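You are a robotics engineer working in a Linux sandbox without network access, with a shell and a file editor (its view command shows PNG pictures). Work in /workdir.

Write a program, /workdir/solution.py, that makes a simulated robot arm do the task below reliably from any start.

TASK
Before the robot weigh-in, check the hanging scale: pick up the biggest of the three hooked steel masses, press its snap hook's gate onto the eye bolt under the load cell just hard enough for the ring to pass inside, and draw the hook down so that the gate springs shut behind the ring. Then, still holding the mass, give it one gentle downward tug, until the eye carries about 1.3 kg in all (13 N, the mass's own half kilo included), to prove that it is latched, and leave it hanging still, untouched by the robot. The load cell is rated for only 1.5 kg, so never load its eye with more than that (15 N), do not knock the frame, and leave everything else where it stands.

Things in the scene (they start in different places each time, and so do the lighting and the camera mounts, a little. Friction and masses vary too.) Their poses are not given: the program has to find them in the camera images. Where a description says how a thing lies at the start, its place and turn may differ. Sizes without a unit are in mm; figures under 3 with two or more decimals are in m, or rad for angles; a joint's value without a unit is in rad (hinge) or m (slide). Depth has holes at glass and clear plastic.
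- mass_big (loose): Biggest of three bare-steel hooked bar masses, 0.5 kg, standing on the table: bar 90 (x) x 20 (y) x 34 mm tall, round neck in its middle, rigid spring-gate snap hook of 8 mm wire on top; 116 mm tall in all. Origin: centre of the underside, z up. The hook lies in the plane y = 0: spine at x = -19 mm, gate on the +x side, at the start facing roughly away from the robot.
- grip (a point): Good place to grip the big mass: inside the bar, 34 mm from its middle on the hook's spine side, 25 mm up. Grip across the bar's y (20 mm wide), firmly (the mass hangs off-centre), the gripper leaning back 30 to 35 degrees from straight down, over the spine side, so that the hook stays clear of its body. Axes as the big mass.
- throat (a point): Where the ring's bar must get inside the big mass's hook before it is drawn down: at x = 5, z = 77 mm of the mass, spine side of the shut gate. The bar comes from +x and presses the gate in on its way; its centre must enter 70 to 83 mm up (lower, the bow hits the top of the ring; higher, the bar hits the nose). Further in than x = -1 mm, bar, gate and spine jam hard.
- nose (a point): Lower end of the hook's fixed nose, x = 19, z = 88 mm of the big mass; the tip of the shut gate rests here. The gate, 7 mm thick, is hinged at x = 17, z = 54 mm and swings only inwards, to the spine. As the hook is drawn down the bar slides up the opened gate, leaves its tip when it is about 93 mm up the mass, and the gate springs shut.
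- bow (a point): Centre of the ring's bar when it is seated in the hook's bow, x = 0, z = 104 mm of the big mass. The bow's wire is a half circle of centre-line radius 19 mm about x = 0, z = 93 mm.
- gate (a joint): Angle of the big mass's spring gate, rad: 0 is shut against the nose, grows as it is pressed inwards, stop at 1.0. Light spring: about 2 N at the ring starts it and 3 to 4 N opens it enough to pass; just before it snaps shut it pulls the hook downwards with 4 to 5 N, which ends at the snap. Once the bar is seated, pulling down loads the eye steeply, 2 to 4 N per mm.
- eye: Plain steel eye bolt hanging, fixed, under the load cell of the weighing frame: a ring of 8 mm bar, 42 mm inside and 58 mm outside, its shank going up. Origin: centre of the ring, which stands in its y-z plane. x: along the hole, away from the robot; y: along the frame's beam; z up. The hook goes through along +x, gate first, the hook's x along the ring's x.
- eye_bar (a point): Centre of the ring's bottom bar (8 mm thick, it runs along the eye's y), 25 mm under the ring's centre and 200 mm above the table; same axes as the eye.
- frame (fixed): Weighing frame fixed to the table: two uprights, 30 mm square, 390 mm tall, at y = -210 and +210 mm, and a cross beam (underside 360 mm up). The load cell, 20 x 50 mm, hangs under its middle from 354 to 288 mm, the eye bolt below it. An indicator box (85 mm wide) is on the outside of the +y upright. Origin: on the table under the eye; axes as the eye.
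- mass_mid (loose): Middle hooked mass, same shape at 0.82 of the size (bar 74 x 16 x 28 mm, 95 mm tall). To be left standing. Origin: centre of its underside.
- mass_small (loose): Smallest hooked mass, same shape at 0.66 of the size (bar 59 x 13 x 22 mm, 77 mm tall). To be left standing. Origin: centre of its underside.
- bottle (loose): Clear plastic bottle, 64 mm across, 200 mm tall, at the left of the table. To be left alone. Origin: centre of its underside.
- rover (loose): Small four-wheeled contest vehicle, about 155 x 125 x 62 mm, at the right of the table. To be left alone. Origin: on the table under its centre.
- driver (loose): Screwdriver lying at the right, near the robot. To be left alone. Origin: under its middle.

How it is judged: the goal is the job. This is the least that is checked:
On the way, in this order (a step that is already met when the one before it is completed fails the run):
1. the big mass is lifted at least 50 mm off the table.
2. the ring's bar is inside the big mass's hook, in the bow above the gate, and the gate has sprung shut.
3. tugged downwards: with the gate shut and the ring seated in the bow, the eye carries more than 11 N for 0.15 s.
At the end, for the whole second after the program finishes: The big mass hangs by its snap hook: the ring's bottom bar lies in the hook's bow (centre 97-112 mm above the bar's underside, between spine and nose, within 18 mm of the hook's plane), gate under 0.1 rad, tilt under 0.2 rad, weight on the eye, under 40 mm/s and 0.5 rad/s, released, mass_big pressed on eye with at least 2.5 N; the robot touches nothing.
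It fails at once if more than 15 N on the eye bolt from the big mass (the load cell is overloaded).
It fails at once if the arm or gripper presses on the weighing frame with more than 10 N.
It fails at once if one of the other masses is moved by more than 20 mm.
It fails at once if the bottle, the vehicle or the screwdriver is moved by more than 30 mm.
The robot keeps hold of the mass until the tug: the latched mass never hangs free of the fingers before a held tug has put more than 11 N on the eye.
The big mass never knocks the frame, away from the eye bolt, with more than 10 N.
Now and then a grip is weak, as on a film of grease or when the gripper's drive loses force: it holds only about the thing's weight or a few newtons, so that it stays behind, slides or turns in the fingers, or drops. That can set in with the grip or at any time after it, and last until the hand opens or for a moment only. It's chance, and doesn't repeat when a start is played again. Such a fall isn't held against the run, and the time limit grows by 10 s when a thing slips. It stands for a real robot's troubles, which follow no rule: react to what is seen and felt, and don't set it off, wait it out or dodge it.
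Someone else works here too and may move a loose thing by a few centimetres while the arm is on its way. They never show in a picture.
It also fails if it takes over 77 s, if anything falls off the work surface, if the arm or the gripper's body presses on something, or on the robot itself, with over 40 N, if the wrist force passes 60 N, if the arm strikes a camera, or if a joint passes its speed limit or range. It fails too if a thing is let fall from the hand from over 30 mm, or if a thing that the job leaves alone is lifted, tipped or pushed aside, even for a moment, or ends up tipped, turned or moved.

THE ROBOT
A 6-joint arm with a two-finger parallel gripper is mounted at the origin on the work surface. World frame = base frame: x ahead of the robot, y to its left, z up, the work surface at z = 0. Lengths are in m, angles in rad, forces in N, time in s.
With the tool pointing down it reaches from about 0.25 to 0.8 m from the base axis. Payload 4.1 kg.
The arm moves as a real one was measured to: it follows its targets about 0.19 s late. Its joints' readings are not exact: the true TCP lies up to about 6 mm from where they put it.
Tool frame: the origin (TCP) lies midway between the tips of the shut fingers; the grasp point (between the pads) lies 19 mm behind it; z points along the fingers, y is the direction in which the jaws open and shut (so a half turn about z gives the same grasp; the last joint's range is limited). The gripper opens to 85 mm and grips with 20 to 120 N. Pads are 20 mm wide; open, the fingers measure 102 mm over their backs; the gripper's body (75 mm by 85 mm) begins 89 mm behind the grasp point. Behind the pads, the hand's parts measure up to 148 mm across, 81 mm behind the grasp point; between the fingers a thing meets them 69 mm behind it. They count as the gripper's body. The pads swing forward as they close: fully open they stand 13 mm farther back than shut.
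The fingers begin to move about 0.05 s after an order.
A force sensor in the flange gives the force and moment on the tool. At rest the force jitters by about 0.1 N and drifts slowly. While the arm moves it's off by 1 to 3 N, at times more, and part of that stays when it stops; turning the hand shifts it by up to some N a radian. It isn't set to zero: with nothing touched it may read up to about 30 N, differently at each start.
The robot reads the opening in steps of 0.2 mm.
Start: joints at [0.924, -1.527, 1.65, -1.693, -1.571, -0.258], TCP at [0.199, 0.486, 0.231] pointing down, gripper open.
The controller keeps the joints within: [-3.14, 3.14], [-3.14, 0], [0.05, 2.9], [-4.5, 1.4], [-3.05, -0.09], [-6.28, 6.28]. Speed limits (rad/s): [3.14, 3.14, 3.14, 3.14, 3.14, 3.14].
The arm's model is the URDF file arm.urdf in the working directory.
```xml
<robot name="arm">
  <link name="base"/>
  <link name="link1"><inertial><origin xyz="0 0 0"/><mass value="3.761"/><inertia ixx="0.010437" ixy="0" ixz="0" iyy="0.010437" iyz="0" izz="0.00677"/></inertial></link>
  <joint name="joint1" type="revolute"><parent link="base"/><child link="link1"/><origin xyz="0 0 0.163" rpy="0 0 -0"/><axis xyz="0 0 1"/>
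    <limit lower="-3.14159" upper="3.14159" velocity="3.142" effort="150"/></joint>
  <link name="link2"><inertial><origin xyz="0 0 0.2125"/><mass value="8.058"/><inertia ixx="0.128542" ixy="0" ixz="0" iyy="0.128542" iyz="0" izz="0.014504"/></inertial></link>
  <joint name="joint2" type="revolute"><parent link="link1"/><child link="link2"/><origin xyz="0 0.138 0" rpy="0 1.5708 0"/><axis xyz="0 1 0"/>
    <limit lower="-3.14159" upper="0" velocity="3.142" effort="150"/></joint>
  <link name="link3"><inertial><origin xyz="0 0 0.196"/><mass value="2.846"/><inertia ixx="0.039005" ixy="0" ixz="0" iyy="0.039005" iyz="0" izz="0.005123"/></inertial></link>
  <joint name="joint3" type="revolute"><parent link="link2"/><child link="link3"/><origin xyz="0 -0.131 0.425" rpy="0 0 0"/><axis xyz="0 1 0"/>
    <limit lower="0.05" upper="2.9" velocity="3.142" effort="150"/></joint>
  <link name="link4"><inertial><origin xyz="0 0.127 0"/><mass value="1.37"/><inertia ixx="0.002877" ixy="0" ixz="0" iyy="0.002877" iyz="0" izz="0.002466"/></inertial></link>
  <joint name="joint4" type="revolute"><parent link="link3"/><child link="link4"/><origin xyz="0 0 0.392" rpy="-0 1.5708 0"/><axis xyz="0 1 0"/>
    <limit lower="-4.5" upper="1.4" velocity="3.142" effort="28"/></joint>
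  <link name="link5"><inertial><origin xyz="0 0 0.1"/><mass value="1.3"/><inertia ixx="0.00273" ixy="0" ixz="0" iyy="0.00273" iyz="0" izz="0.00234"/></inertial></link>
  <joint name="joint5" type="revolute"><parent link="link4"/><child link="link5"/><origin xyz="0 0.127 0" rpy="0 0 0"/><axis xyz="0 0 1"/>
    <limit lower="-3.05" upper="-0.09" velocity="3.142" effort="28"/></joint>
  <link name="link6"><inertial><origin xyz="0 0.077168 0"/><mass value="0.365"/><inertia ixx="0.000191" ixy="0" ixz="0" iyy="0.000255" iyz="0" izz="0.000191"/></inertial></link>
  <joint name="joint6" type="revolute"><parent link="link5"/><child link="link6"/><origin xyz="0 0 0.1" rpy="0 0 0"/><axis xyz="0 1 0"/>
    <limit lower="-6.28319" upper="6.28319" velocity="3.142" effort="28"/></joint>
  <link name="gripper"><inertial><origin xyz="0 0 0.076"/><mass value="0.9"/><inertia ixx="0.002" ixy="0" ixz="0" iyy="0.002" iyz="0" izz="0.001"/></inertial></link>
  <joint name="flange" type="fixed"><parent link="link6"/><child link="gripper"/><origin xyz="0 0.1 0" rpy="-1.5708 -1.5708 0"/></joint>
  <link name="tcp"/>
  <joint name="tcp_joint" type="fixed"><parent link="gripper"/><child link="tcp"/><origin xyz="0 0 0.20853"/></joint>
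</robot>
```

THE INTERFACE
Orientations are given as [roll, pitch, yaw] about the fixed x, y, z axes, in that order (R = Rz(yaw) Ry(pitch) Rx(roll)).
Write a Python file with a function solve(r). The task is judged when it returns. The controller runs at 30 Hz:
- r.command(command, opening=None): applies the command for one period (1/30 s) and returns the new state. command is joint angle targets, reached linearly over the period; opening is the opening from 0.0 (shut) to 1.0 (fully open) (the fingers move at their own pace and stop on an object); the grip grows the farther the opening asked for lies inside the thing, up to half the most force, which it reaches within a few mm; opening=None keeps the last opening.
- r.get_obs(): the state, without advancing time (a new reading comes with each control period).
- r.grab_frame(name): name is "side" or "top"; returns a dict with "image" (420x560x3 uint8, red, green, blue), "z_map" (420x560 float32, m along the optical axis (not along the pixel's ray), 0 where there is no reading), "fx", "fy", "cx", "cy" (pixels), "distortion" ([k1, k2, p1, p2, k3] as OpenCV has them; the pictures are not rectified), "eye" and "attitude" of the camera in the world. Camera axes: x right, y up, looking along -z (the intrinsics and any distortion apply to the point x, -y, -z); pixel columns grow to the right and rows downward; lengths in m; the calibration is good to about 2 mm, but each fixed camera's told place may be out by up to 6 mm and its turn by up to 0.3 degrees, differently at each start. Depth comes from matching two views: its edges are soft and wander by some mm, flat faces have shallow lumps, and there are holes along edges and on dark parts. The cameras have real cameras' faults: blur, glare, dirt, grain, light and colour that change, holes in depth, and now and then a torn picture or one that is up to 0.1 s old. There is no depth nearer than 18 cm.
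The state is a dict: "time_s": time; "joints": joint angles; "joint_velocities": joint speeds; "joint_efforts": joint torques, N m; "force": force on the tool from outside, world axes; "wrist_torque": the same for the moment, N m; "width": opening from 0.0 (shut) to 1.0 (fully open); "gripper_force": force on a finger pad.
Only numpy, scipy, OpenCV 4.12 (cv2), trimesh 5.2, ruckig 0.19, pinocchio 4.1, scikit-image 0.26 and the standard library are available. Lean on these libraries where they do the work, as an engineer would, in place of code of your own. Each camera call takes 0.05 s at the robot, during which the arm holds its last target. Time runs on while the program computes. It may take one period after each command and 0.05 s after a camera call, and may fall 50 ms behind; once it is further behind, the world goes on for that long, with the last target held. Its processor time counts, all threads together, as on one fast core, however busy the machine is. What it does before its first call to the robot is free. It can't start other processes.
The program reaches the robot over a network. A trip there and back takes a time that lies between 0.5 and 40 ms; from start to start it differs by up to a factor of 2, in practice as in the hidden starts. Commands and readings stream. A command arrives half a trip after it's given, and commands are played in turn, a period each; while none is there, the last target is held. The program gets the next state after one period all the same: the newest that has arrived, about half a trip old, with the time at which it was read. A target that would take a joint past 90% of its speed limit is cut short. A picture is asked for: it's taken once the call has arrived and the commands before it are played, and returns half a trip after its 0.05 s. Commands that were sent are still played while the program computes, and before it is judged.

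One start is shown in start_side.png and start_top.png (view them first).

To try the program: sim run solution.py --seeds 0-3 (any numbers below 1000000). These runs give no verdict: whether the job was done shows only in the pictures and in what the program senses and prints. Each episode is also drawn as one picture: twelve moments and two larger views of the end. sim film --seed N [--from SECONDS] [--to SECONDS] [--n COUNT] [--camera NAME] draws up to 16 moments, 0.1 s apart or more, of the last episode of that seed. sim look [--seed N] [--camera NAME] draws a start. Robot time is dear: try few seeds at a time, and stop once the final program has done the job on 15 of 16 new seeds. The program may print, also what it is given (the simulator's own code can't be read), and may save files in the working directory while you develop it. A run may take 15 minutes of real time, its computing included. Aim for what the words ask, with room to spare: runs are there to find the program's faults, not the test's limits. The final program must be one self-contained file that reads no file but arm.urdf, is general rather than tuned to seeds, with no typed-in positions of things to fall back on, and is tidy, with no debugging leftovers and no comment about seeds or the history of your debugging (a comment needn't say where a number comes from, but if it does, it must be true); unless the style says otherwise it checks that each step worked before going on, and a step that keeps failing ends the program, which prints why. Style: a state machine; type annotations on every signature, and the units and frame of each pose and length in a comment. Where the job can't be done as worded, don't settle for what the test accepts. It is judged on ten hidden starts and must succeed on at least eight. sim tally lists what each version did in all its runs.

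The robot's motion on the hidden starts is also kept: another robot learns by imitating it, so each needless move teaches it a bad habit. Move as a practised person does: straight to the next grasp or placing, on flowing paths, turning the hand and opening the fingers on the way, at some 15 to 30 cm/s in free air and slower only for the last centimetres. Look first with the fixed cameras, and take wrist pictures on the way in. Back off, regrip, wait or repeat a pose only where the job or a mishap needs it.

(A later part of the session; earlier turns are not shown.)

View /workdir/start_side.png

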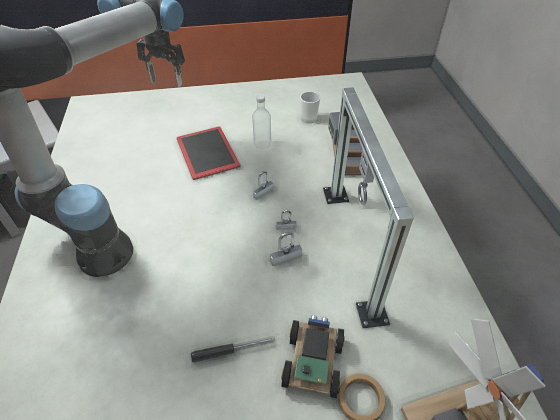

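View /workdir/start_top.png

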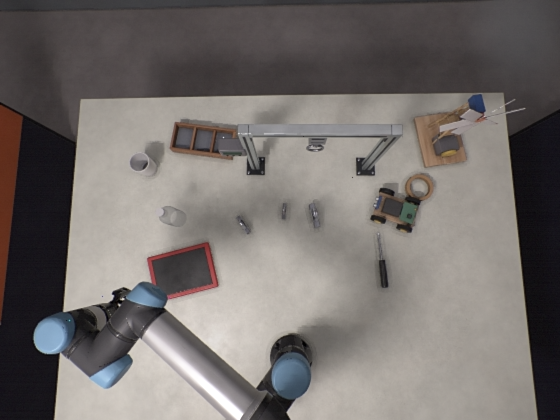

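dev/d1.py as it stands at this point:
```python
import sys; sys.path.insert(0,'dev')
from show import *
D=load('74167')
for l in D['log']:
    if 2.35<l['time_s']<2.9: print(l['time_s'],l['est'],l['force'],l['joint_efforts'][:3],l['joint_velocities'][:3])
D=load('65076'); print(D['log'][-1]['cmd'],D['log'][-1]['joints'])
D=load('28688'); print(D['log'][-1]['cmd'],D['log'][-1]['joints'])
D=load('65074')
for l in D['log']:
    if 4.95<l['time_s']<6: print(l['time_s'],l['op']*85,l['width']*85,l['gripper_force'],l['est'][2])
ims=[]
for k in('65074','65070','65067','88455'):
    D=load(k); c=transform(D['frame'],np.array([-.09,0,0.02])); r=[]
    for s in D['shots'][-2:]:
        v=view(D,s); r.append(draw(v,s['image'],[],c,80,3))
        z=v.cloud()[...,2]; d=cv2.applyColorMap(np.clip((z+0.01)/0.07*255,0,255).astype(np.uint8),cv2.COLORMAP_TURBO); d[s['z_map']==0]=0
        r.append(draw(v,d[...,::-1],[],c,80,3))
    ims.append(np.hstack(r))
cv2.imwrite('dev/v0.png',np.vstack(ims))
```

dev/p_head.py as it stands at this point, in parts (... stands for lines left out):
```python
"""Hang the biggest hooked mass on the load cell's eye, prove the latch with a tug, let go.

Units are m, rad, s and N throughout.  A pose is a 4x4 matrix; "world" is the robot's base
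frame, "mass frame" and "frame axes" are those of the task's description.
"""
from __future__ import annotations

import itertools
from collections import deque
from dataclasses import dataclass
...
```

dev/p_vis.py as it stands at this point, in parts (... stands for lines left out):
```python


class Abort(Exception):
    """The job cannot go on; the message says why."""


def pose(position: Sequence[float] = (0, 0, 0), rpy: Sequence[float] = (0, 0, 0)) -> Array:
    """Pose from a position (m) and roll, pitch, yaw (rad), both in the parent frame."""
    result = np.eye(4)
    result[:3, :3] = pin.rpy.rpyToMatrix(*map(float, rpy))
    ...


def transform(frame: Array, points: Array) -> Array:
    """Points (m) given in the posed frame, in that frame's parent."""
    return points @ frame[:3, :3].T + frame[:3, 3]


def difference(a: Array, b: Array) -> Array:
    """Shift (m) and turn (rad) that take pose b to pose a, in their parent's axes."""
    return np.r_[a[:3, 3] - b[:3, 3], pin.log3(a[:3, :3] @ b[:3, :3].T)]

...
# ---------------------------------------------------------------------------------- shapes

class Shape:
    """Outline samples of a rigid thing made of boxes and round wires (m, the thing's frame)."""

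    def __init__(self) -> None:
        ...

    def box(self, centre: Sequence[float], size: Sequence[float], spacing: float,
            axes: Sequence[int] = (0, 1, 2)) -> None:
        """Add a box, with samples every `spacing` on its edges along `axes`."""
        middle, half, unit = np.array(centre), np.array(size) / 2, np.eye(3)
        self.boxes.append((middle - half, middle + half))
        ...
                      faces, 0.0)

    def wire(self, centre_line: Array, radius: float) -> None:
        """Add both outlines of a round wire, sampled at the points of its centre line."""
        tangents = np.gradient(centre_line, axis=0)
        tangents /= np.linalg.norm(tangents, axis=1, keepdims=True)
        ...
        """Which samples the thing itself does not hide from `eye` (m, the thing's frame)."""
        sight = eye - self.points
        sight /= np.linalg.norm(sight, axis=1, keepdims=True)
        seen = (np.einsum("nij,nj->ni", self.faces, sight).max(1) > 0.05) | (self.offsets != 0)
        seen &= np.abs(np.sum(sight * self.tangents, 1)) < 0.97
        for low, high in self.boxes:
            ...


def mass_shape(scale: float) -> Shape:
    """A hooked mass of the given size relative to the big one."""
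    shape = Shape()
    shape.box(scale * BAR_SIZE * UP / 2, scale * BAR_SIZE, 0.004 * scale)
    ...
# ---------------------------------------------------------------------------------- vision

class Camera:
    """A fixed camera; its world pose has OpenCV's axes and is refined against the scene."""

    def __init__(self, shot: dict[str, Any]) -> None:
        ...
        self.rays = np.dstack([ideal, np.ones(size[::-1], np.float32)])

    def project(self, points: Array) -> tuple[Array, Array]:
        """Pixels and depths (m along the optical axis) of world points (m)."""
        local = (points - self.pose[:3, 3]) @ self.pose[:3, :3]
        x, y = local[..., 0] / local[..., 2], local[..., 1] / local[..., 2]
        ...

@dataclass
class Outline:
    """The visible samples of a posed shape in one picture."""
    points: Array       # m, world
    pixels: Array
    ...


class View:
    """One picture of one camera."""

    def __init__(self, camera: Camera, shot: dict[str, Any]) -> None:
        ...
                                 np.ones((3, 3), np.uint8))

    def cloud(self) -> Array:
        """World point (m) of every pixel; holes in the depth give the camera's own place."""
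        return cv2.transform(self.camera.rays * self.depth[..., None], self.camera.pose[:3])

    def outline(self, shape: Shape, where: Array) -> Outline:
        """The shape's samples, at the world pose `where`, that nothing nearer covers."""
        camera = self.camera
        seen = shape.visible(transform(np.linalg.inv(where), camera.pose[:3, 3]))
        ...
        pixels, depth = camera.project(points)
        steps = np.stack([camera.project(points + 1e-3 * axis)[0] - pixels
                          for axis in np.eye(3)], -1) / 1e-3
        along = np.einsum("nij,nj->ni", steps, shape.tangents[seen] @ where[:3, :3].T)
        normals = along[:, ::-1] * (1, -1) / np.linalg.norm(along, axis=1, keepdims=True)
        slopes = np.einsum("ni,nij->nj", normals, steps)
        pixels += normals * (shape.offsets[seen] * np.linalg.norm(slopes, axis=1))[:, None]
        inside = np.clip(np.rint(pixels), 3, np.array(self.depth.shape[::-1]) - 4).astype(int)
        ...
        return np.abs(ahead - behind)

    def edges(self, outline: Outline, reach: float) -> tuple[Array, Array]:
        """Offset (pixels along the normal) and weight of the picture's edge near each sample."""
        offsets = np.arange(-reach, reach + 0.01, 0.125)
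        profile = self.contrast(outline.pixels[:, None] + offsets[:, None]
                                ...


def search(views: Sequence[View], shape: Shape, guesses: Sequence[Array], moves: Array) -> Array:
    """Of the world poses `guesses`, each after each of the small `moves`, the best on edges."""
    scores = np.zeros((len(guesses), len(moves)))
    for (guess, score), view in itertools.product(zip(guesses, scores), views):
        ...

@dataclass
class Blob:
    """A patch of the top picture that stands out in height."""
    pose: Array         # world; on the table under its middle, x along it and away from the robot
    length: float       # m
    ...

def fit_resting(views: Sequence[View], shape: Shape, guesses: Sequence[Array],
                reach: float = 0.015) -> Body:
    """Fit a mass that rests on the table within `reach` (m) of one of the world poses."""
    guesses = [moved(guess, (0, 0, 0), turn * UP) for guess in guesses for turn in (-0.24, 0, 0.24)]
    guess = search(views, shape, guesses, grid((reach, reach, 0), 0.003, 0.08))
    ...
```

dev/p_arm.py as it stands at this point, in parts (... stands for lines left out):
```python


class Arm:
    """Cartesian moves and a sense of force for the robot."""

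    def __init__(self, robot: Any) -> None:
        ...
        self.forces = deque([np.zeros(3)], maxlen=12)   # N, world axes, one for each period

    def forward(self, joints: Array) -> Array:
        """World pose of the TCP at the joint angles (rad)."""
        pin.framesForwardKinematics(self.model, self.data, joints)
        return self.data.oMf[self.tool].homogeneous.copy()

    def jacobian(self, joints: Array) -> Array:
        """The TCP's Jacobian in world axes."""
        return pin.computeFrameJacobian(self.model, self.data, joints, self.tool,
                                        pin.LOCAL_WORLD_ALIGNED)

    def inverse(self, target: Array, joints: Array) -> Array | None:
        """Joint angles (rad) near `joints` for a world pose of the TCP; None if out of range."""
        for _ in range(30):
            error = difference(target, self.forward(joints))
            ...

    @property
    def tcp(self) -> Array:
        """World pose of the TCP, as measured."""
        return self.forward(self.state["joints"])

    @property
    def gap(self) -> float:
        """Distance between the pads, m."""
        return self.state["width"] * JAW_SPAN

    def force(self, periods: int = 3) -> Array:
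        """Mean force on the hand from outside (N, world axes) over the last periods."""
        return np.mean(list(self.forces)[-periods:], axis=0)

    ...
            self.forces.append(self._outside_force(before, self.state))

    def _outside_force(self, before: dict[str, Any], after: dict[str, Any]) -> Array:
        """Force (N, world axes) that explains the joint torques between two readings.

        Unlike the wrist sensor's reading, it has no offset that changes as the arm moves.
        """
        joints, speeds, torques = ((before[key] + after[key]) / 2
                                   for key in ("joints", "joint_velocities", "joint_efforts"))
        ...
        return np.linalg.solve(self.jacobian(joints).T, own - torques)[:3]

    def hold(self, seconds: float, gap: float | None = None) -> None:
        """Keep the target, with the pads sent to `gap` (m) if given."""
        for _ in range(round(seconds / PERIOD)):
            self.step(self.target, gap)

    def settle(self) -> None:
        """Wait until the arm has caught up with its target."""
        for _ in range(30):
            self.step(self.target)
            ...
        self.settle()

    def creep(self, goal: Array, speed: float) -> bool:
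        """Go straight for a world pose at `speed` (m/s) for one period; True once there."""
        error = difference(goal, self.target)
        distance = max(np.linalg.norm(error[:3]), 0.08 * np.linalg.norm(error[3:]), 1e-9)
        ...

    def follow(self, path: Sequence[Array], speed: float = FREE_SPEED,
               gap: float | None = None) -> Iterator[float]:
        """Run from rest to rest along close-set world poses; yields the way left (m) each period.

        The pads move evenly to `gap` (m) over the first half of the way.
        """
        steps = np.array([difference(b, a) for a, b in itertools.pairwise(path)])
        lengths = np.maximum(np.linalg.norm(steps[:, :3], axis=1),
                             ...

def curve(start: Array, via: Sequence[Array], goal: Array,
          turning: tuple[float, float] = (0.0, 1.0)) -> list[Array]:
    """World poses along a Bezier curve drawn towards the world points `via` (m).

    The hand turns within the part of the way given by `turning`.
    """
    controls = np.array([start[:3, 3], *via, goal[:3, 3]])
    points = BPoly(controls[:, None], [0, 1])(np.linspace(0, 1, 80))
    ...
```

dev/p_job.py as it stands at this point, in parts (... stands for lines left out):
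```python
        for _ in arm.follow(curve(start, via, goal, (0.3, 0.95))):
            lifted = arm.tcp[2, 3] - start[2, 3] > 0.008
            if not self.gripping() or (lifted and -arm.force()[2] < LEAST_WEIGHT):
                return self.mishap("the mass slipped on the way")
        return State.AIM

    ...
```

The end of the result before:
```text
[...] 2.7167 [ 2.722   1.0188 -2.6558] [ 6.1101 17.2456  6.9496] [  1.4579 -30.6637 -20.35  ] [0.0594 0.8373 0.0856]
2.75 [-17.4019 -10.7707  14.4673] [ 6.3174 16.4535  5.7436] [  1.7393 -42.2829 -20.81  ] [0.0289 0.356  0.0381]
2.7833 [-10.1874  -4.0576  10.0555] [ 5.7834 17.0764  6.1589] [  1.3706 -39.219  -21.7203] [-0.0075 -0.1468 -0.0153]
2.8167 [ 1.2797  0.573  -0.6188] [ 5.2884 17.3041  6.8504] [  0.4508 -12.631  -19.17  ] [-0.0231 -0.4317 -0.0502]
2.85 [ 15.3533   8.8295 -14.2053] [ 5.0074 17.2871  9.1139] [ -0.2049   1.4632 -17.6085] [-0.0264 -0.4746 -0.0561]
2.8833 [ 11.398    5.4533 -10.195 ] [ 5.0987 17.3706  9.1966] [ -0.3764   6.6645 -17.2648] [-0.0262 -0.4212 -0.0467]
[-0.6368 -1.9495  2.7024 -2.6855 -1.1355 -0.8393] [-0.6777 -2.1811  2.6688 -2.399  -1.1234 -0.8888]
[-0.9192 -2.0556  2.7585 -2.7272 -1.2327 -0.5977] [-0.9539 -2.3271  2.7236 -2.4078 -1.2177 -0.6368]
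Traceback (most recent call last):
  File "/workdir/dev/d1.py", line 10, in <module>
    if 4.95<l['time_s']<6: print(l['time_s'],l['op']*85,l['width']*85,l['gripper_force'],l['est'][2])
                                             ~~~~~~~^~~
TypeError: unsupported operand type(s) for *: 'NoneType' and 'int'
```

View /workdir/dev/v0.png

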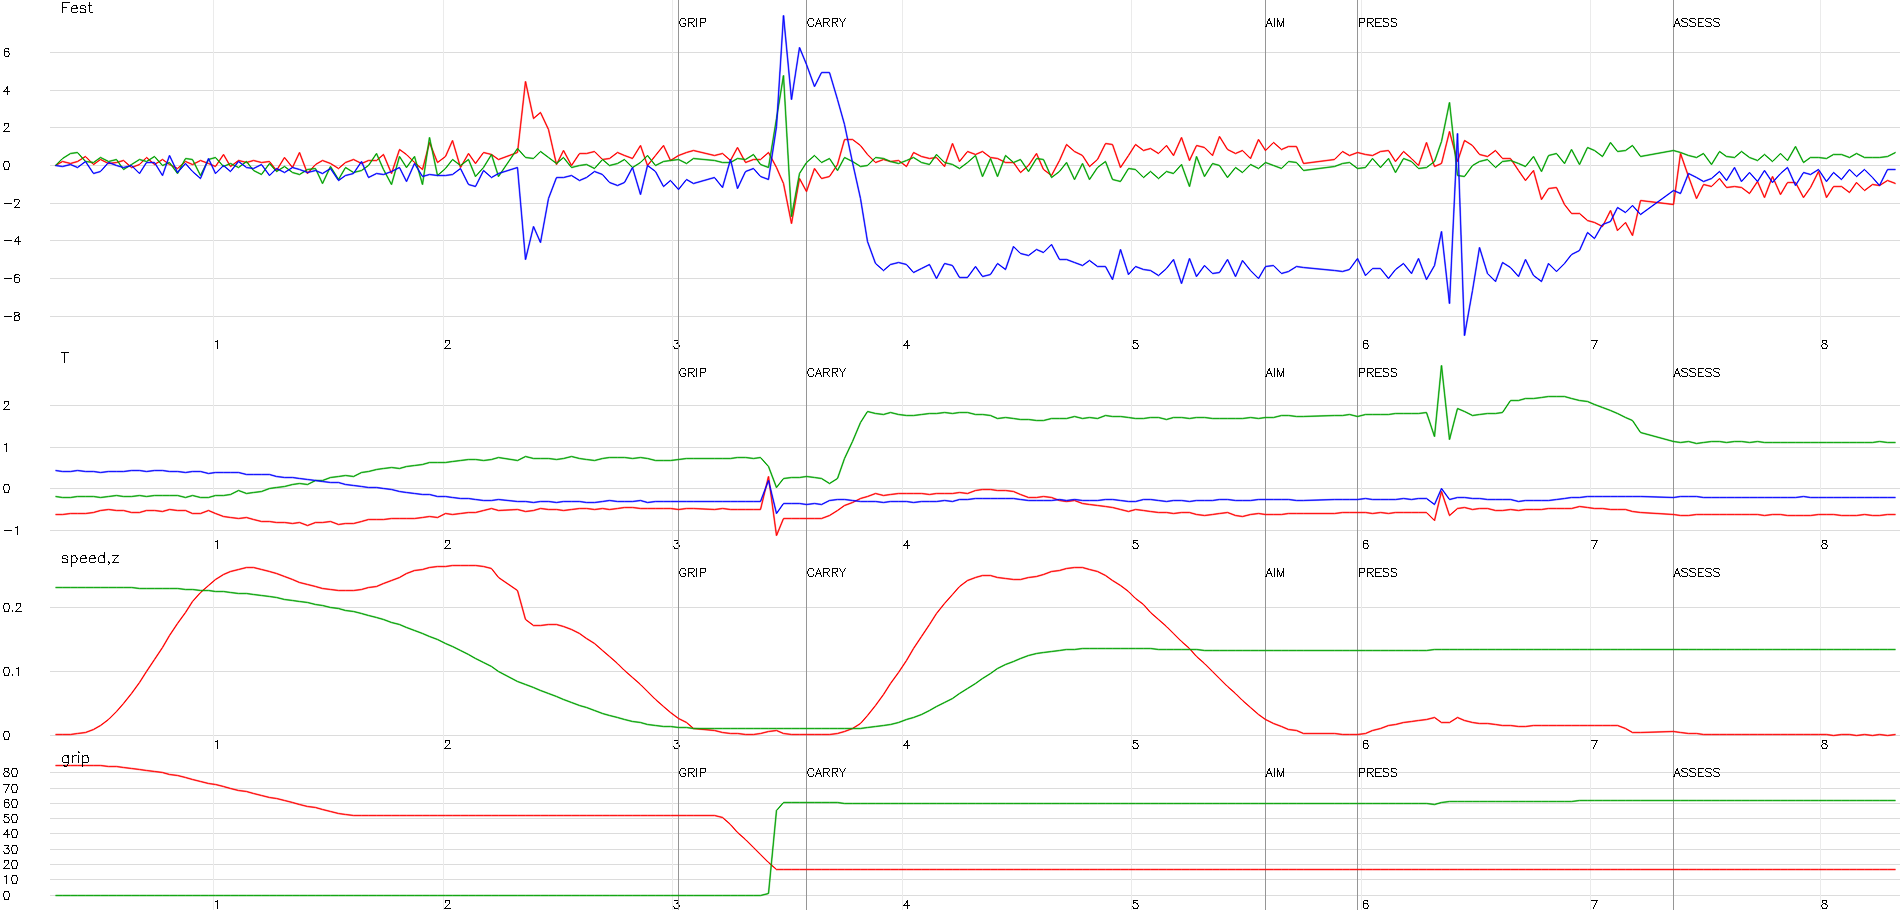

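```bash
cd /workdir; sed -i "s/l\['op'\]\*85/(l['op'] or 0)*85/; 3,7d" dev/d1.py; python3 dev/d1.py
```

View /workdir/dev/v0.png

```text
4.975 0 16.717330210772833 59.791304585232865 -5.111615485324094
5.0083 0 16.717330210772833 59.79013745847624 -5.664226201438461
5.0417 0 16.717330210772833 59.788167458900716 -5.616972798685704
5.075 0 16.717330210772833 59.78681993787177 -5.6103762443052725
5.1083 14.6 16.717330210772833 59.78488702385221 -5.872940565803423
5.1417 15.199999999999998 16.717330210772833 59.784191822691355 -5.8302118972932
5.175 15.8 16.717330210772833 59.78298896632623 -4.932136698567661
5.2083 16.4 16.717330210772833 59.782007469038945 -6.075196645526228
5.2417 17.0 16.717330210772833 59.78147561807418 -6.132510192206883
5.275 17.6 16.963173302107727 54.394879715982825 -5.3094499092597545
5.3083 18.2 17.70070257611241 44.98956263065338 -5.6741098263232885
5.3417 18.799999999999997 18.192388758782197 34.486480951309204 -5.766484741834626
5.375 19.4 18.684074941451993 23.776142299175262 -5.583536386254347
5.4083 20.0 19.175761124121777 13.035628348588943 -5.690274070686804
5.4417 20.31606885045767 19.913290398126463 2.2053081169724464 -5.285238515255241
5.475 20.31606885045767 20.159133489461354 0.0 -4.236637185866288
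5.5083 20.31606885045767 20.40497658079625 0.0 -1.2423773031840644
5.5417 20.31606885045767 20.40497658079625 0.0 -0.2622020161499704
5.575 20.31606885045767 20.40497658079625 0.0 -0.18252801634469573
5.6083 20.31606885045767 20.40497658079625 0.0 -0.12027589557560744
5.6417 20.31606885045767 20.40497658079625 0.0 0.21817048933136163
5.7833 20.31606885045767 20.40497658079625 0.0 -0.4032511084124798
5.8167 20.31606885045767 20.40497658079625 0.0 -0.23405125235796334
5.85 20.31606885045767 20.40497658079625 0.0 0.27624670710936944
5.8833 20.31606885045767 20.40497658079625 0.0 -0.3782985290562182
5.9167 20.31606885045767 20.40497658079625 0.0 0.06660231785236195
5.95 20.31606885045767 20.40497658079625 0.0 -0.01972719619908637
5.9833 20.31606885045767 20.40497658079625 0.0 -0.07496485701994782
```

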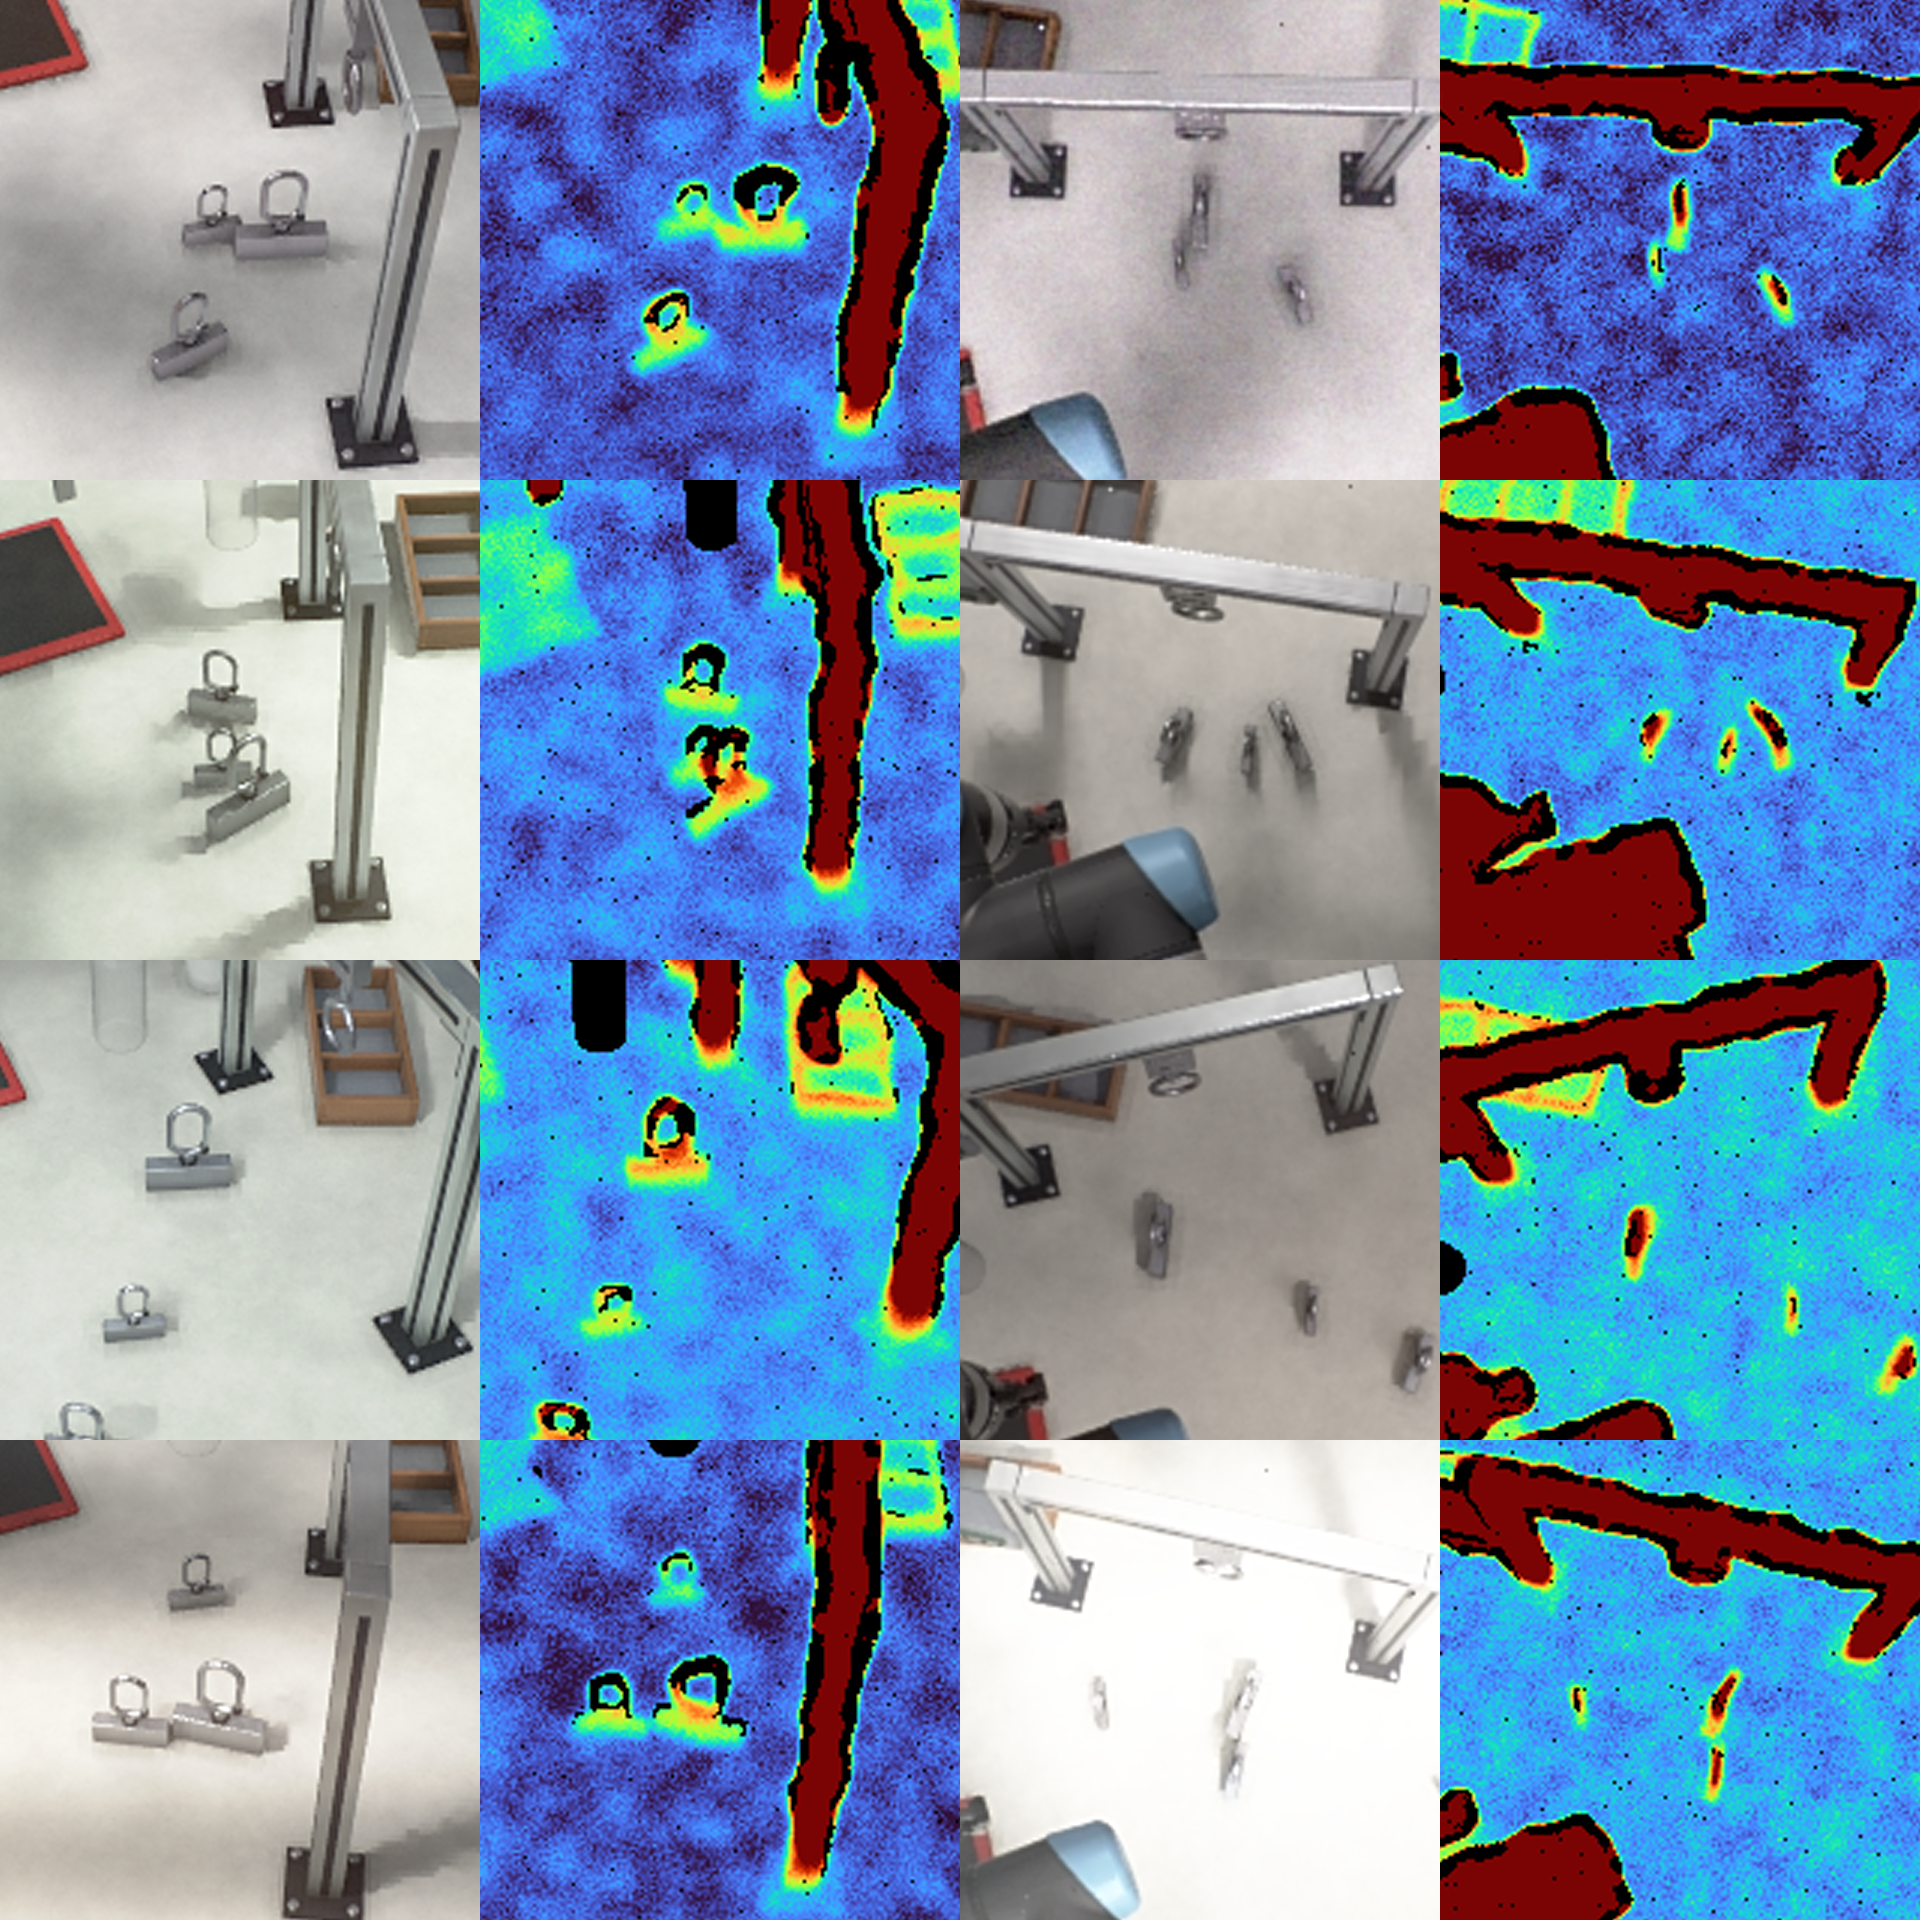

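```bash
cd /workdir; cat > solution.py <<'E'
"""Hang the biggest hooked mass on the load cell's eye, prove the latch with a tug, let go.

Things are found by fitting their known outlines to the edges in both cameras' pictures; depth
only gives first guesses.  Gate, snap and tug are felt through the joint torques.

Units are m, rad, s and N.  A pose is a 4x4 matrix.  "World" is the robot's base frame; the
"mass frame" and the "frame axes" (of the weighing frame) are those of the task's description.
"""
from __future__ import annotations

import itertools
from collections import Counter, deque
from dataclasses import dataclass, field
from enum import Enum, auto
from typing import Any, Iterator, Sequence

import cv2
import numpy as np
import pinocchio as pin
import ruckig
from scipy import ndimage
from scipy.interpolate import BPoly
from scipy.spatial import KDTree

Array = np.ndarray
cv2.setNumThreads(1)

# Lengths, m in the big mass's frame.
BAR_SIZE = np.array([0.090, 0.020, 0.034])
MASS_HEIGHT = 0.116
MASS_CENTRE = np.array([0.0, 0.0, 0.024])       # about where its weight acts
GATE_HINGE = np.array([0.017, 0.0, 0.054])
MASS_SCALES = (1.0, 0.82, 0.66)                 # big, middle, small

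# Places of the ring's bottom bar, m in the big mass's frame.
BAR_WAITING = np.array([0.044, 0.0, 0.0765])    # well clear of the gate
BAR_LINED_UP = np.array([0.032, 0.0, 0.0765])
BAR_AT_GATE = np.array([0.025, 0.0, 0.0765])    # where the gate is first felt
BAR_IN_THROAT = np.array([0.0045, 0.0, 0.0765])
BAR_PAST_GATE = np.array([0.0045, 0.0, 0.099])
BAR_UNDER_BOW = np.array([0.0, 0.0, 0.1015])
BAR_SEATED = np.array([0.0, 0.0, 0.104])

# Lengths, m in the frame axes.
FRAME_HEIGHT = 0.390
FOOT_SIZE = (0.070, 0.070, 0.008)               # the plates under the uprights
EYE_BAR = np.array([0.0, 0.0, 0.200])

ARM_REACH = 0.8                                 # m from the base axis
UP = np.array([0.0, 0.0, 1.0])                  # world


class Abort(Exception):
    """The job cannot go on; the message says why."""


# ------------------------------------------------------------------------------------ poses

def pose(position: Sequence[float] = (0, 0, 0), rpy: Sequence[float] = (0, 0, 0)) -> Array:
    """Pose from a position (m) and roll, pitch, yaw (rad), both in the parent frame."""
    result = np.eye(4)
    result[:3, :3] = pin.rpy.rpyToMatrix(*map(float, rpy))
    result[:3, 3] = position
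    return result


def moved(start: Array, shift: Sequence[float], turn: Sequence[float] = (0, 0, 0)) -> Array:
    """A pose shifted (m) and turned about its origin (rotation vector, rad), in parent axes."""
    result = start.copy()
    result[:3, :3] = pin.exp3(np.asarray(turn, float)) @ start[:3, :3]
    result[:3, 3] += shift
    return result


def swung(start: Array, pivot: Array, turn: Array) -> Array:
    """A pose turned (rotation vector, rad) about the point `pivot` (m), in parent axes."""
    arm = start[:3, 3] - pivot
    return moved(start, pin.exp3(turn) @ arm - arm, turn)


def transform(frame: Array, points: Array) -> Array:
    """Points (m) given in the posed frame, in that frame's parent."""
    return points @ frame[:3, :3].T + frame[:3, 3]


def difference(a: Array, b: Array) -> Array:
    """Shift (m) and turn (rad) that take pose b to pose a, in their parent's axes."""
    return np.r_[a[:3, 3] - b[:3, 3], pin.log3(a[:3, :3] @ b[:3, :3].T)]


def distance(a: Array, b: Array) -> float:
    """Distance (m) between the origins of two poses with the same parent."""
    return float(np.linalg.norm(a[:3, 3] - b[:3, 3]))


def heading(frame: Array) -> float:
    """Yaw (rad) of a world pose's x axis."""
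    return float(np.arctan2(frame[1, 0], frame[0, 0]))


def upright(frame: Array) -> bool:
    """Whether a world pose's z axis points about straight up."""
    return bool(frame[2, 2] > 0.95)


def curve(start: Array, via: Sequence[Array], goal: Array,
          turning: tuple[float, float] = (0.0, 1.0)) -> list[Array]:
    """World poses along a Bezier curve drawn towards the world points `via` (m).

    The turn is made within the part of the way given by `turning`.
    """
    controls = np.array([start[:3, 3], *via, goal[:3, 3]])
    points = BPoly(controls[:, None], [0, 1])(np.linspace(0, 1, 61))
    way = np.r_[0, np.cumsum(np.linalg.norm(np.diff(points, axis=0), axis=1) + 1e-9)]
    shares = (1 - np.cos(np.interp(way / way[-1], turning, (0, np.pi)))) / 2
    turn = difference(goal, start)[3:]
    return [moved(start, p - start[:3, 3], share * turn) for p, share in zip(points, shares)]


# ----------------------------------------------------------------------------------- shapes

class Shape:
    """Outline samples of a rigid thing made of boxes and round wires (m, the thing's frame)."""

    def __init__(self) -> None:
        self.points = np.empty((0, 3))
        self.tangents = np.empty((0, 3))
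        self.faces = np.empty((0, 2, 3))    # normals of the faces at a box's edge; zero for wire
        self.offsets = np.empty(0)          # signed wire radius; zero for a box's edge
        self.boxes: list[tuple[Array, Array]] = []

    def _add(self, points: Array, tangents: Array, faces: Array, offset: float) -> None:
        count = len(points)
        self.points = np.vstack([self.points, points])
        self.tangents = np.vstack([self.tangents, np.broadcast_to(tangents, (count, 3))])
        self.faces = np.vstack([self.faces, np.broadcast_to(faces, (count, 2, 3))])
        self.offsets = np.r_[self.offsets, np.full(count, offset)]

    def box(self, centre: Sequence[float], size: Sequence[float], spacing: float,
            axes: Sequence[int] = (0, 1, 2)) -> None:
        """Add a box, with samples every `spacing` on its edges along `axes`."""
        middle, half, unit = np.array(centre), np.array(size) / 2, np.eye(3)
        self.boxes.append((middle - half, middle + half))
        for axis, sign_a, sign_b in itertools.product(axes, (-1, 1), (-1, 1)):
            faces = np.array([sign_a * unit[(axis + 1) % 3], sign_b * unit[(axis + 2) % 3]])
            count = max(1, round(size[axis] / spacing))
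            along = ((np.arange(count) + 0.5) / count - 0.5) * size[axis]
            self._add(middle + faces.sum(0) * half + np.outer(along, unit[axis]), unit[axis],
                      faces, 0.0)

    def wire(self, centre_line: Array, radius: float) -> None:
        """Add both outlines of a round wire, sampled at the points of its centre line."""
        tangents = np.gradient(centre_line, axis=0)
        tangents /= np.linalg.norm(tangents, axis=1, keepdims=True)
        for side in (-1, 1):
            self._add(centre_line, tangents, np.zeros((2, 3)), side * radius)

    def visible(self, eye: Array) -> Array:
        """Which samples the thing itself does not hide from the point `eye`."""
        sight = eye - self.points
        sight /= np.linalg.norm(sight, axis=1, keepdims=True)
        seen = (np.einsum("nij,nj->ni", self.faces, sight).max(1) > 0.05) | (self.offsets != 0)
        seen &= np.abs(np.sum(sight * self.tangents, 1)) < 0.97
        for low, high in self.boxes:
            a, b = (low + 5e-4 - self.points) / sight, (high - 5e-4 - self.points) / sight
            enter, leave = np.minimum(a, b).max(1), np.maximum(a, b).min(1)
            seen &= (enter > leave) | (leave < 0)
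        return seen


def mass_shape(scale: float) -> Shape:
    """A hooked mass of the given size relative to the big one."""
    shape = Shape()
    shape.box(scale * BAR_SIZE * UP / 2, scale * BAR_SIZE, 0.004 * scale)
    arc = np.linspace(0.1, np.pi - 0.1, 14)
    bow = np.c_[0.019 * np.cos(arc), 0 * arc, 0.093 + 0.019 * np.sin(arc)]
    spine = np.linspace([-0.019, 0, 0.062], [-0.019, 0, 0.091], 9)
    gate = np.linspace([0.0175, 0, 0.063], [0.019, 0, 0.089], 8)
    for line, radius in ((bow, 0.004), (spine, 0.004), (gate, 0.0035)):
        shape.wire(scale * line, scale * radius)
    return shape


def frame_shape() -> Shape:
    """The weighing frame with its feet, load cell and eye."""
    shape = Shape()
    shape.box((0, 0, 0.375), (0.030, 0.450, 0.030), 0.008)
    for y in (-0.210, 0.210):
        shape.box((0, y, 0.185), (0.030, 0.030, 0.350), 0.010, axes=(2,))
        shape.box((0, y, FOOT_SIZE[2] / 2), FOOT_SIZE, 0.006, axes=(0, 1))
    shape.box((0, 0, 0.321), (0.020, 0.050, 0.066), 0.008)
    arc = np.linspace(0.6, 2 * np.pi - 0.6, 24)
    shape.wire(EYE_BAR + 0.025 * np.c_[0 * arc, np.sin(arc), 1 + np.cos(arc)], 0.004)
    return shape


FRAME = frame_shape()
BIG, MIDDLE, SMALL = (mass_shape(scale) for scale in MASS_SCALES)


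# ----------------------------------------------------------------------------------- vision

# Expected errors of a pose: shift (m) and turn (rad).
ON_TABLE = np.array([0.02, 0.02, 1e-5, 1e-5, 1e-5, 0.3])        # world axes
ON_EYE = np.array([0.006, 0.006, 0.002, 0.04, 0.08, 0.15])      # frame axes
IN_HAND = np.array([0.008, 0.008, 0.008, 0.012, 0.08, 0.012])   # tool axes
CAMERA_MOUNT = np.array([0.003] * 3 + [0.0025] * 3)             # world axes
GOOD_MATCH = 0.44               # least share of an outline that lies on edges in a true fit


class Camera:
    """A fixed camera; its world pose has OpenCV's axes and is refined against the scene."""

    def __init__(self, shot: dict[str, Any]) -> None:
        self.told = pose(shot["eye"], shot["attitude"]) @ np.diag([1.0, -1.0, -1.0, 1.0])
        self.pose = self.told.copy()
        self.focal = np.array([shot["fx"], shot["fy"]])
        self.centre = np.array([shot["cx"], shot["cy"]])
        self.distortion = np.asarray(shot["distortion"], float)
        matrix = np.array([[shot["fx"], 0, shot["cx"]], [0, shot["fy"], shot["cy"]], [0, 0, 1]])
        ideal, _ = cv2.initInverseRectificationMap(matrix, self.distortion, np.eye(3), np.eye(3),
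                                                   shot["z_map"].shape[::-1], cv2.CV_32FC2)
        self.rays = np.dstack([ideal, np.ones_like(shot["z_map"])])

    def project(self, points: Array) -> tuple[Array, Array]:
        """Pixels and depths (m along the optical axis) of world points (m)."""
        local = (points - self.pose[:3, 3]) @ self.pose[:3, :3]
        x, y = local[..., 0] / local[..., 2], local[..., 1] / local[..., 2]
        k1, k2, p1, p2, k3 = self.distortion
        r2 = x * x + y * y
        radial = 1 + r2 * (k1 + r2 * (k2 + r2 * k3))
        bent = np.stack([x * radial + 2 * p1 * x * y + p2 * (r2 + 2 * x * x),
                         y * radial + 2 * p2 * x * y + p1 * (r2 + 2 * y * y)], -1)
        return bent * self.focal + self.centre, local[..., 2]


@dataclass
class Outline:
    """The visible samples of a posed shape in one picture."""
    points: Array       # m, world
    pixels: Array
    normals: Array      # unit vectors in the picture, across the outline
    slopes: Array       # pixels moved along the normal per m that the point moves, world axes


class View:
    """One picture of one camera."""

    def __init__(self, camera: Camera, shot: dict[str, Any]) -> None:
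        self.camera = camera
        self.depth = shot["z_map"]      # m along the optical axis
        grey = cv2.cvtColor(shot["image"].astype(np.float32), cv2.COLOR_RGB2GRAY)
        self.brightness = cv2.log(grey + 30.0)
        self.nearest = cv2.erode(np.where(self.depth > 0, self.depth, np.float32(9)),
                                 np.ones((3, 3), np.uint8))

    def cloud(self) -> Array:
        """World point (m) of every pixel; holes in the depth give the camera's own place."""
        return cv2.transform(self.camera.rays * self.depth[..., None], self.camera.pose[:3])

    def heights(self) -> Array:
        """Smoothed height (m, world) of every pixel; holes, found at edges, count as raised."""
        return cv2.blur(np.where(self.depth > 0, self.cloud()[..., 2], np.float32(0.02)), (3, 3))

    def outline(self, shape: Shape, where: Array) -> Outline:
        """The shape's samples, at the world pose `where`, that nothing nearer covers."""
        camera = self.camera
        seen = shape.visible(transform(np.linalg.inv(where), camera.pose[:3, 3]))
        points = transform(where, shape.points[seen])
        pixels, depth = camera.project(points)
        steps = np.stack([camera.project(points + 1e-3 * axis)[0] - pixels
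                          for axis in np.eye(3)], -1) / 1e-3
        along = np.einsum("nij,nj->ni", steps, shape.tangents[seen] @ where[:3, :3].T)
        normals = along[:, ::-1] * (1, -1) / np.linalg.norm(along, axis=1, keepdims=True)
        slopes = np.einsum("ni,nij->nj", normals, steps)
        pixels += normals * (shape.offsets[seen] * np.linalg.norm(slopes, axis=1))[:, None]
        inside = np.clip(np.rint(pixels), 3, np.array(self.depth.shape[::-1]) - 4).astype(int)
        free = ((np.abs(inside - pixels).max(1) < 1)
                & (self.nearest[inside[:, 1], inside[:, 0]] > depth - 0.05))
        return Outline(points[free], pixels[free], normals[free], slopes[free])

    def sample(self, pixels: Array) -> Array:
        """Log brightness at the pixels (n x k x 2)."""
        if not len(pixels):
            return np.zeros(pixels.shape[:2])
        return cv2.remap(self.brightness, pixels.astype(np.float32), None, cv2.INTER_CUBIC)

    def edginess(self, pixels: Array, normals: Array) -> Array:
        """How surely (0 to 1) the pixels (n x k x 2) lie on an edge across `normals` (n x 2)."""
        across = 0.6 * normals[:, None]
        contrast = (self.sample(pixels + across) - self.sample(pixels - across)) ** 2
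        return contrast / (contrast + 0.07 ** 2)

    def edges(self, outline: Outline, reach: float) -> tuple[Array, Array]:
        """Offset (pixels along the normal) and weight of the picture's edge near each sample."""
        offsets = np.arange(-reach, reach + 0.01, 0.125)
        profile = self.edginess(outline.pixels[:, None] + offsets[:, None]
                                * outline.normals[:, None], outline.normals)
        inner = profile[:, 1:-1]
        peaks = np.where((inner >= profile[:, :-2]) & (inner > profile[:, 2:]), inner, 0)
        best = np.argmax(peaks * np.exp(-(offsets[1:-1] / reach) ** 2), 1)
        return offsets[1:-1][best], peaks[np.arange(len(best)), best]


@dataclass
class Body:
    """A shape whose pose is being fitted."""
    shape: Shape
    pose: Array         # world
    slack: Array        # expected error of `pose`: shift (m) and turn (rad) along `axes`
    axes: Array = field(default_factory=lambda: np.eye(3))      # as columns, world
    match: float = 0.0  # share of its visible outline that lies on edges, after the fit
    samples: int = 0    # size of its visible outline, after the fit


def grid(reach: Sequence[float], step: float, turn: float = 0.0, axes: Array = np.eye(3)) -> Array:
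    """Moves in world axes: shifts (m) up to `reach` along `axes`, each with yaw 0 and +-`turn`."""
    spans = [step * np.arange(-round(r / step), round(r / step) + 1) for r in reach]
    moves = np.array(list(itertools.product(*spans, [0], [0], {-turn, 0.0, turn})))
    moves[:, :3] = moves[:, :3] @ axes.T
    return moves


def search(views: Sequence[View], shape: Shape, guesses: Sequence[Array], moves: Array) -> Array:
    """Of the world poses `guesses`, each after each of the small `moves`, the best on edges."""
    scores = np.zeros((len(guesses), len(moves)))
    for (guess, score), view in itertools.product(zip(guesses, scores), views):
        outline = view.outline(shape, guess)
        arms = outline.points - guess[:3, 3]
        origin = view.camera.project(outline.points)[0]
        shifts = np.concatenate([np.broadcast_to(np.eye(3)[:, None], (3, len(arms), 3)),
                                 np.cross(np.eye(3)[:, None], arms)])
        flow = (view.camera.project(outline.points + 1e-3 * shifts)[0] - origin) / 1e-3
        pixels = outline.pixels[:, None] + moves @ flow.transpose(1, 0, 2)
        score += (view.edginess(pixels, outline.normals) - 0.25).sum(0)
    best, move = np.unravel_index(np.argmax(scores), scores.shape)
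    return moved(guesses[best], moves[move, :3], moves[move, 3:])


def fit(views: Sequence[View], bodies: Sequence[Body], calibrate: bool = False) -> None:
    """Pull the bodies, and on request the cameras too, onto the pictures' edges (Gauss-Newton)."""
    cameras = [view.camera for view in views] if calibrate else []
    things = [*bodies, *cameras]
    priors = [body.pose.copy() for body in bodies] + [camera.told for camera in cameras]
    roots = [np.kron(np.eye(2), body.axes) / body.slack for body in bodies]
    root = block_diag(*roots, *[np.diag(1 / CAMERA_MOUNT)] * len(cameras))
    for reach in (2.0, 2.0, 1.5, 1.5, 1.25, 1.25):      # pixels
        hessian = root @ root.T
        pull = hessian @ np.concatenate([difference(p, t.pose) for p, t in zip(priors, things)])
        for i, body in enumerate(bodies):
            agreement = []
            for j, view in enumerate(views):
                outline = view.outline(body.shape, body.pose)
                offset, weight = view.edges(outline, reach)
                weight = weight / (1 + (offset / (0.4 * reach)) ** 2)
                rows = np.zeros((len(offset), len(things), 6))
                for k, sign in ((i, 1), (len(bodies) + j, -1))[:1 + calibrate]:
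                    arms = outline.points - things[k].pose[:3, 3]
                    rows[:, k] = sign * np.c_[outline.slopes, np.cross(arms, outline.slopes)]
                rows = rows.reshape(len(offset), len(pull))
                hessian += rows.T @ (rows * weight[:, None])
                pull += rows.T @ (weight * offset)
                agreement.extend(weight)
            body.samples = len(agreement)
            body.match = sum(agreement) / max(body.samples, 1)
        for thing, step in zip(things, np.linalg.solve(hessian, pull).reshape(-1, 6)):
            thing.pose = moved(thing.pose, step[:3], step[3:])


def fit_resting(views: Sequence[View], shape: Shape, guesses: Sequence[Array],
                reach: float = 0.015) -> Body:
    """Fit a mass that rests on the table within `reach` (m) of one of the world poses."""
    guesses = [moved(guess, 0 * UP, turn * UP) for guess in guesses for turn in (-0.24, 0, 0.24)]
    guess = search(views, shape, guesses, grid((reach, reach, 0), 0.003, 0.08))
    guess = search(views, shape, [guess], grid((0.003, 0.003, 0), 0.0015, 0.05))
    body = Body(shape, guess, ON_TABLE)
    fit(views, [body])
    return body


def fit_held(views: Sequence[View], expected: Array, tcp: Array, turns: Array,
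             slide: float) -> Body:
    """Fit the big mass between the pads, given its expected world pose and the TCP's.

    It may have turned about the jaws' axis by one of `turns` (rad) and slid by `slide` (m).
    """
    pads, axes = transform(tcp, PAD_CENTRE), tcp[:3, :3]
    guess = expected
    for angles, moves in ((turns, grid((slide, 0.009, slide), 0.003, axes=axes)),
                          ((-0.04, 0, 0.04), grid((0.003,) * 3, 0.0015, axes=axes))):
        guess = search(views, BIG, [swung(guess, pads, a * expected[:3, :3] @ axes[:, 1]
                                          if False else a * axes[:, 1]) for a in angles], moves)
    body = Body(BIG, guess, IN_HAND, axes)
    fit(views, [body])
    return body


def fit_hanging(views: Sequence[View], frame: Array) -> Body:
    """Fit the big mass where it hangs on the eye of the frame at the world pose `frame`."""
    plumb, bar = frame @ pose(EYE_BAR - BAR_SEATED), transform(frame, EYE_BAR)
    guesses = [swung(plumb, bar, angle * frame[:3, 1]) for angle in np.arange(-0.15, 0.16, 0.05)]
    guess = search(views, BIG, guesses, grid((0.002, 0.004, 0), 0.002, 0.1, frame[:3, :3]))
    body = Body(BIG, guess, ON_EYE, frame[:3, :3])
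    fit(views, [body])
    return body


def gate_side_right(views: Sequence[View], mass: Array) -> Array:
    """The big mass's world pose, or its mirror image if the gate's dark hinge is seen there."""
    patch = GATE_HINGE + grid((0.002, 0.002, 0.002), 0.002)[:, :3]
    options = (mass, mass @ pose(rpy=(0, 0, np.pi)))
    return min(options, key=lambda option: sum(
        view.sample(view.camera.project(transform(option, patch))[0][None]).mean()
        for view in views))


@dataclass
class Blob:
    """A patch of the top picture that stands out in height."""
    pose: Array         # world; on the table under its middle, x along it and away from the robot
    length: float       # m
    width: float        # m
    height: float       # m
    centre: Array       # m, world; on the table under the centre of its bulk


def blobs(view: View, mask: Array) -> Iterator[Blob]:
    """The connected patches of a mask over the view's pixels."""
    cloud = view.cloud()
    labels, _ = ndimage.label(mask, np.ones((3, 3)))
    for label, window in enumerate(ndimage.find_objects(labels), 1):
        points = cloud[window][(labels[window] == label) & (view.depth[window] > 0)].astype(float)
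        if len(points) < 12:
            continue
        flat = points[:, :2]
        along = np.linalg.eigh(np.cov(flat.T))[1][:, 1]
        along *= np.sign(along @ flat.mean(0))
        axes = np.array([along, (-along[1], along[0])])
        low, high = np.percentile(flat @ axes.T, (1, 99), axis=0)
        where = pose((*(low + high) / 2 @ axes, 0), (0, 0, np.arctan2(along[1], along[0])))
        centre = np.average(points, 0, np.clip(points[:, 2], 0.001, 0.03)) * (1, 1, 0)
        yield Blob(where, *(high - low), points[:, 2].max(), centre)


def level(view: View) -> None:
    """From its told pose, tilt and raise the camera until the table it sees lies at z = 0."""
    camera = view.camera
    camera.pose = camera.told
    points = view.cloud()[::4, ::4].reshape(-1, 3).astype(float)
    points = points[np.hypot(points[:, 0], points[:, 1]) < ARM_REACH]
    height = points[:, 2]
    for band in (0.025, 0.012):     # m
        table = points[np.abs(height) < band]
        middle = table.mean(0)
        slope = np.linalg.lstsq(table[:, :2] - middle[:2], table[:, 2] - middle[2], rcond=None)[0]
        height = points[:, 2] - middle[2] - (points[:, :2] - middle[:2]) @ slope
    camera.pose = pose(middle * (1, 1, 0), (-slope[1], slope[0], 0)) @ pose(-middle) @ camera.told


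def find_frame(side: View, top: View) -> Body | None:
    """Find the weighing frame by its beam, and bring both cameras into agreement on it."""
    for view in (side, top):
        level(view)
    beams = [blob for blob in blobs(top, np.abs(top.cloud()[..., 2] - FRAME_HEIGHT) < 0.015)
             if 0.40 < blob.length < 0.50 and blob.width < 0.06]
    if not beams:
        return None
    guess = min(beams, key=lambda blob: blob.width).pose @ pose(rpy=(0, 0, np.pi / 2))
    if guess[:2, 0] @ guess[:2, 3] < 0:
        guess = guess @ pose(rpy=(0, 0, np.pi))
    from_top = search([top], FRAME, [guess], grid((0.010, 0.010, 0), 0.002, 0.01))
    from_side = search([side], FRAME, [from_top], grid((0.020, 0.020, 0), 0.002))
    side.camera.pose = from_top @ np.linalg.inv(from_side) @ side.camera.pose
    frame = Body(FRAME, from_top, ON_TABLE)
    fit([side, top], [frame], calibrate=True)
    return frame if frame.match > GOOD_MATCH else None


def find_masses(side: View, top: View) -> list[Body]:
    """The standing masses, the big one first; empty if the big one is not seen."""
    spots = [blob for blob in blobs(top, top.heights() > 0.014)
             if 0.025 < blob.length < 0.125 and blob.width < 0.07
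             and 0.025 < blob.height < MASS_HEIGHT + 0.02
             and np.linalg.norm(blob.centre) < ARM_REACH]
    spots = sorted(spots, key=lambda blob: -blob.height)[:5]
    masses = []
    for shape in (BIG, MIDDLE, SMALL):
        fits = [fit_resting([side, top], shape, [spot.pose]) for spot in spots[:3]]
        best = max(range(len(fits)), key=lambda i: fits[i].match, default=None)
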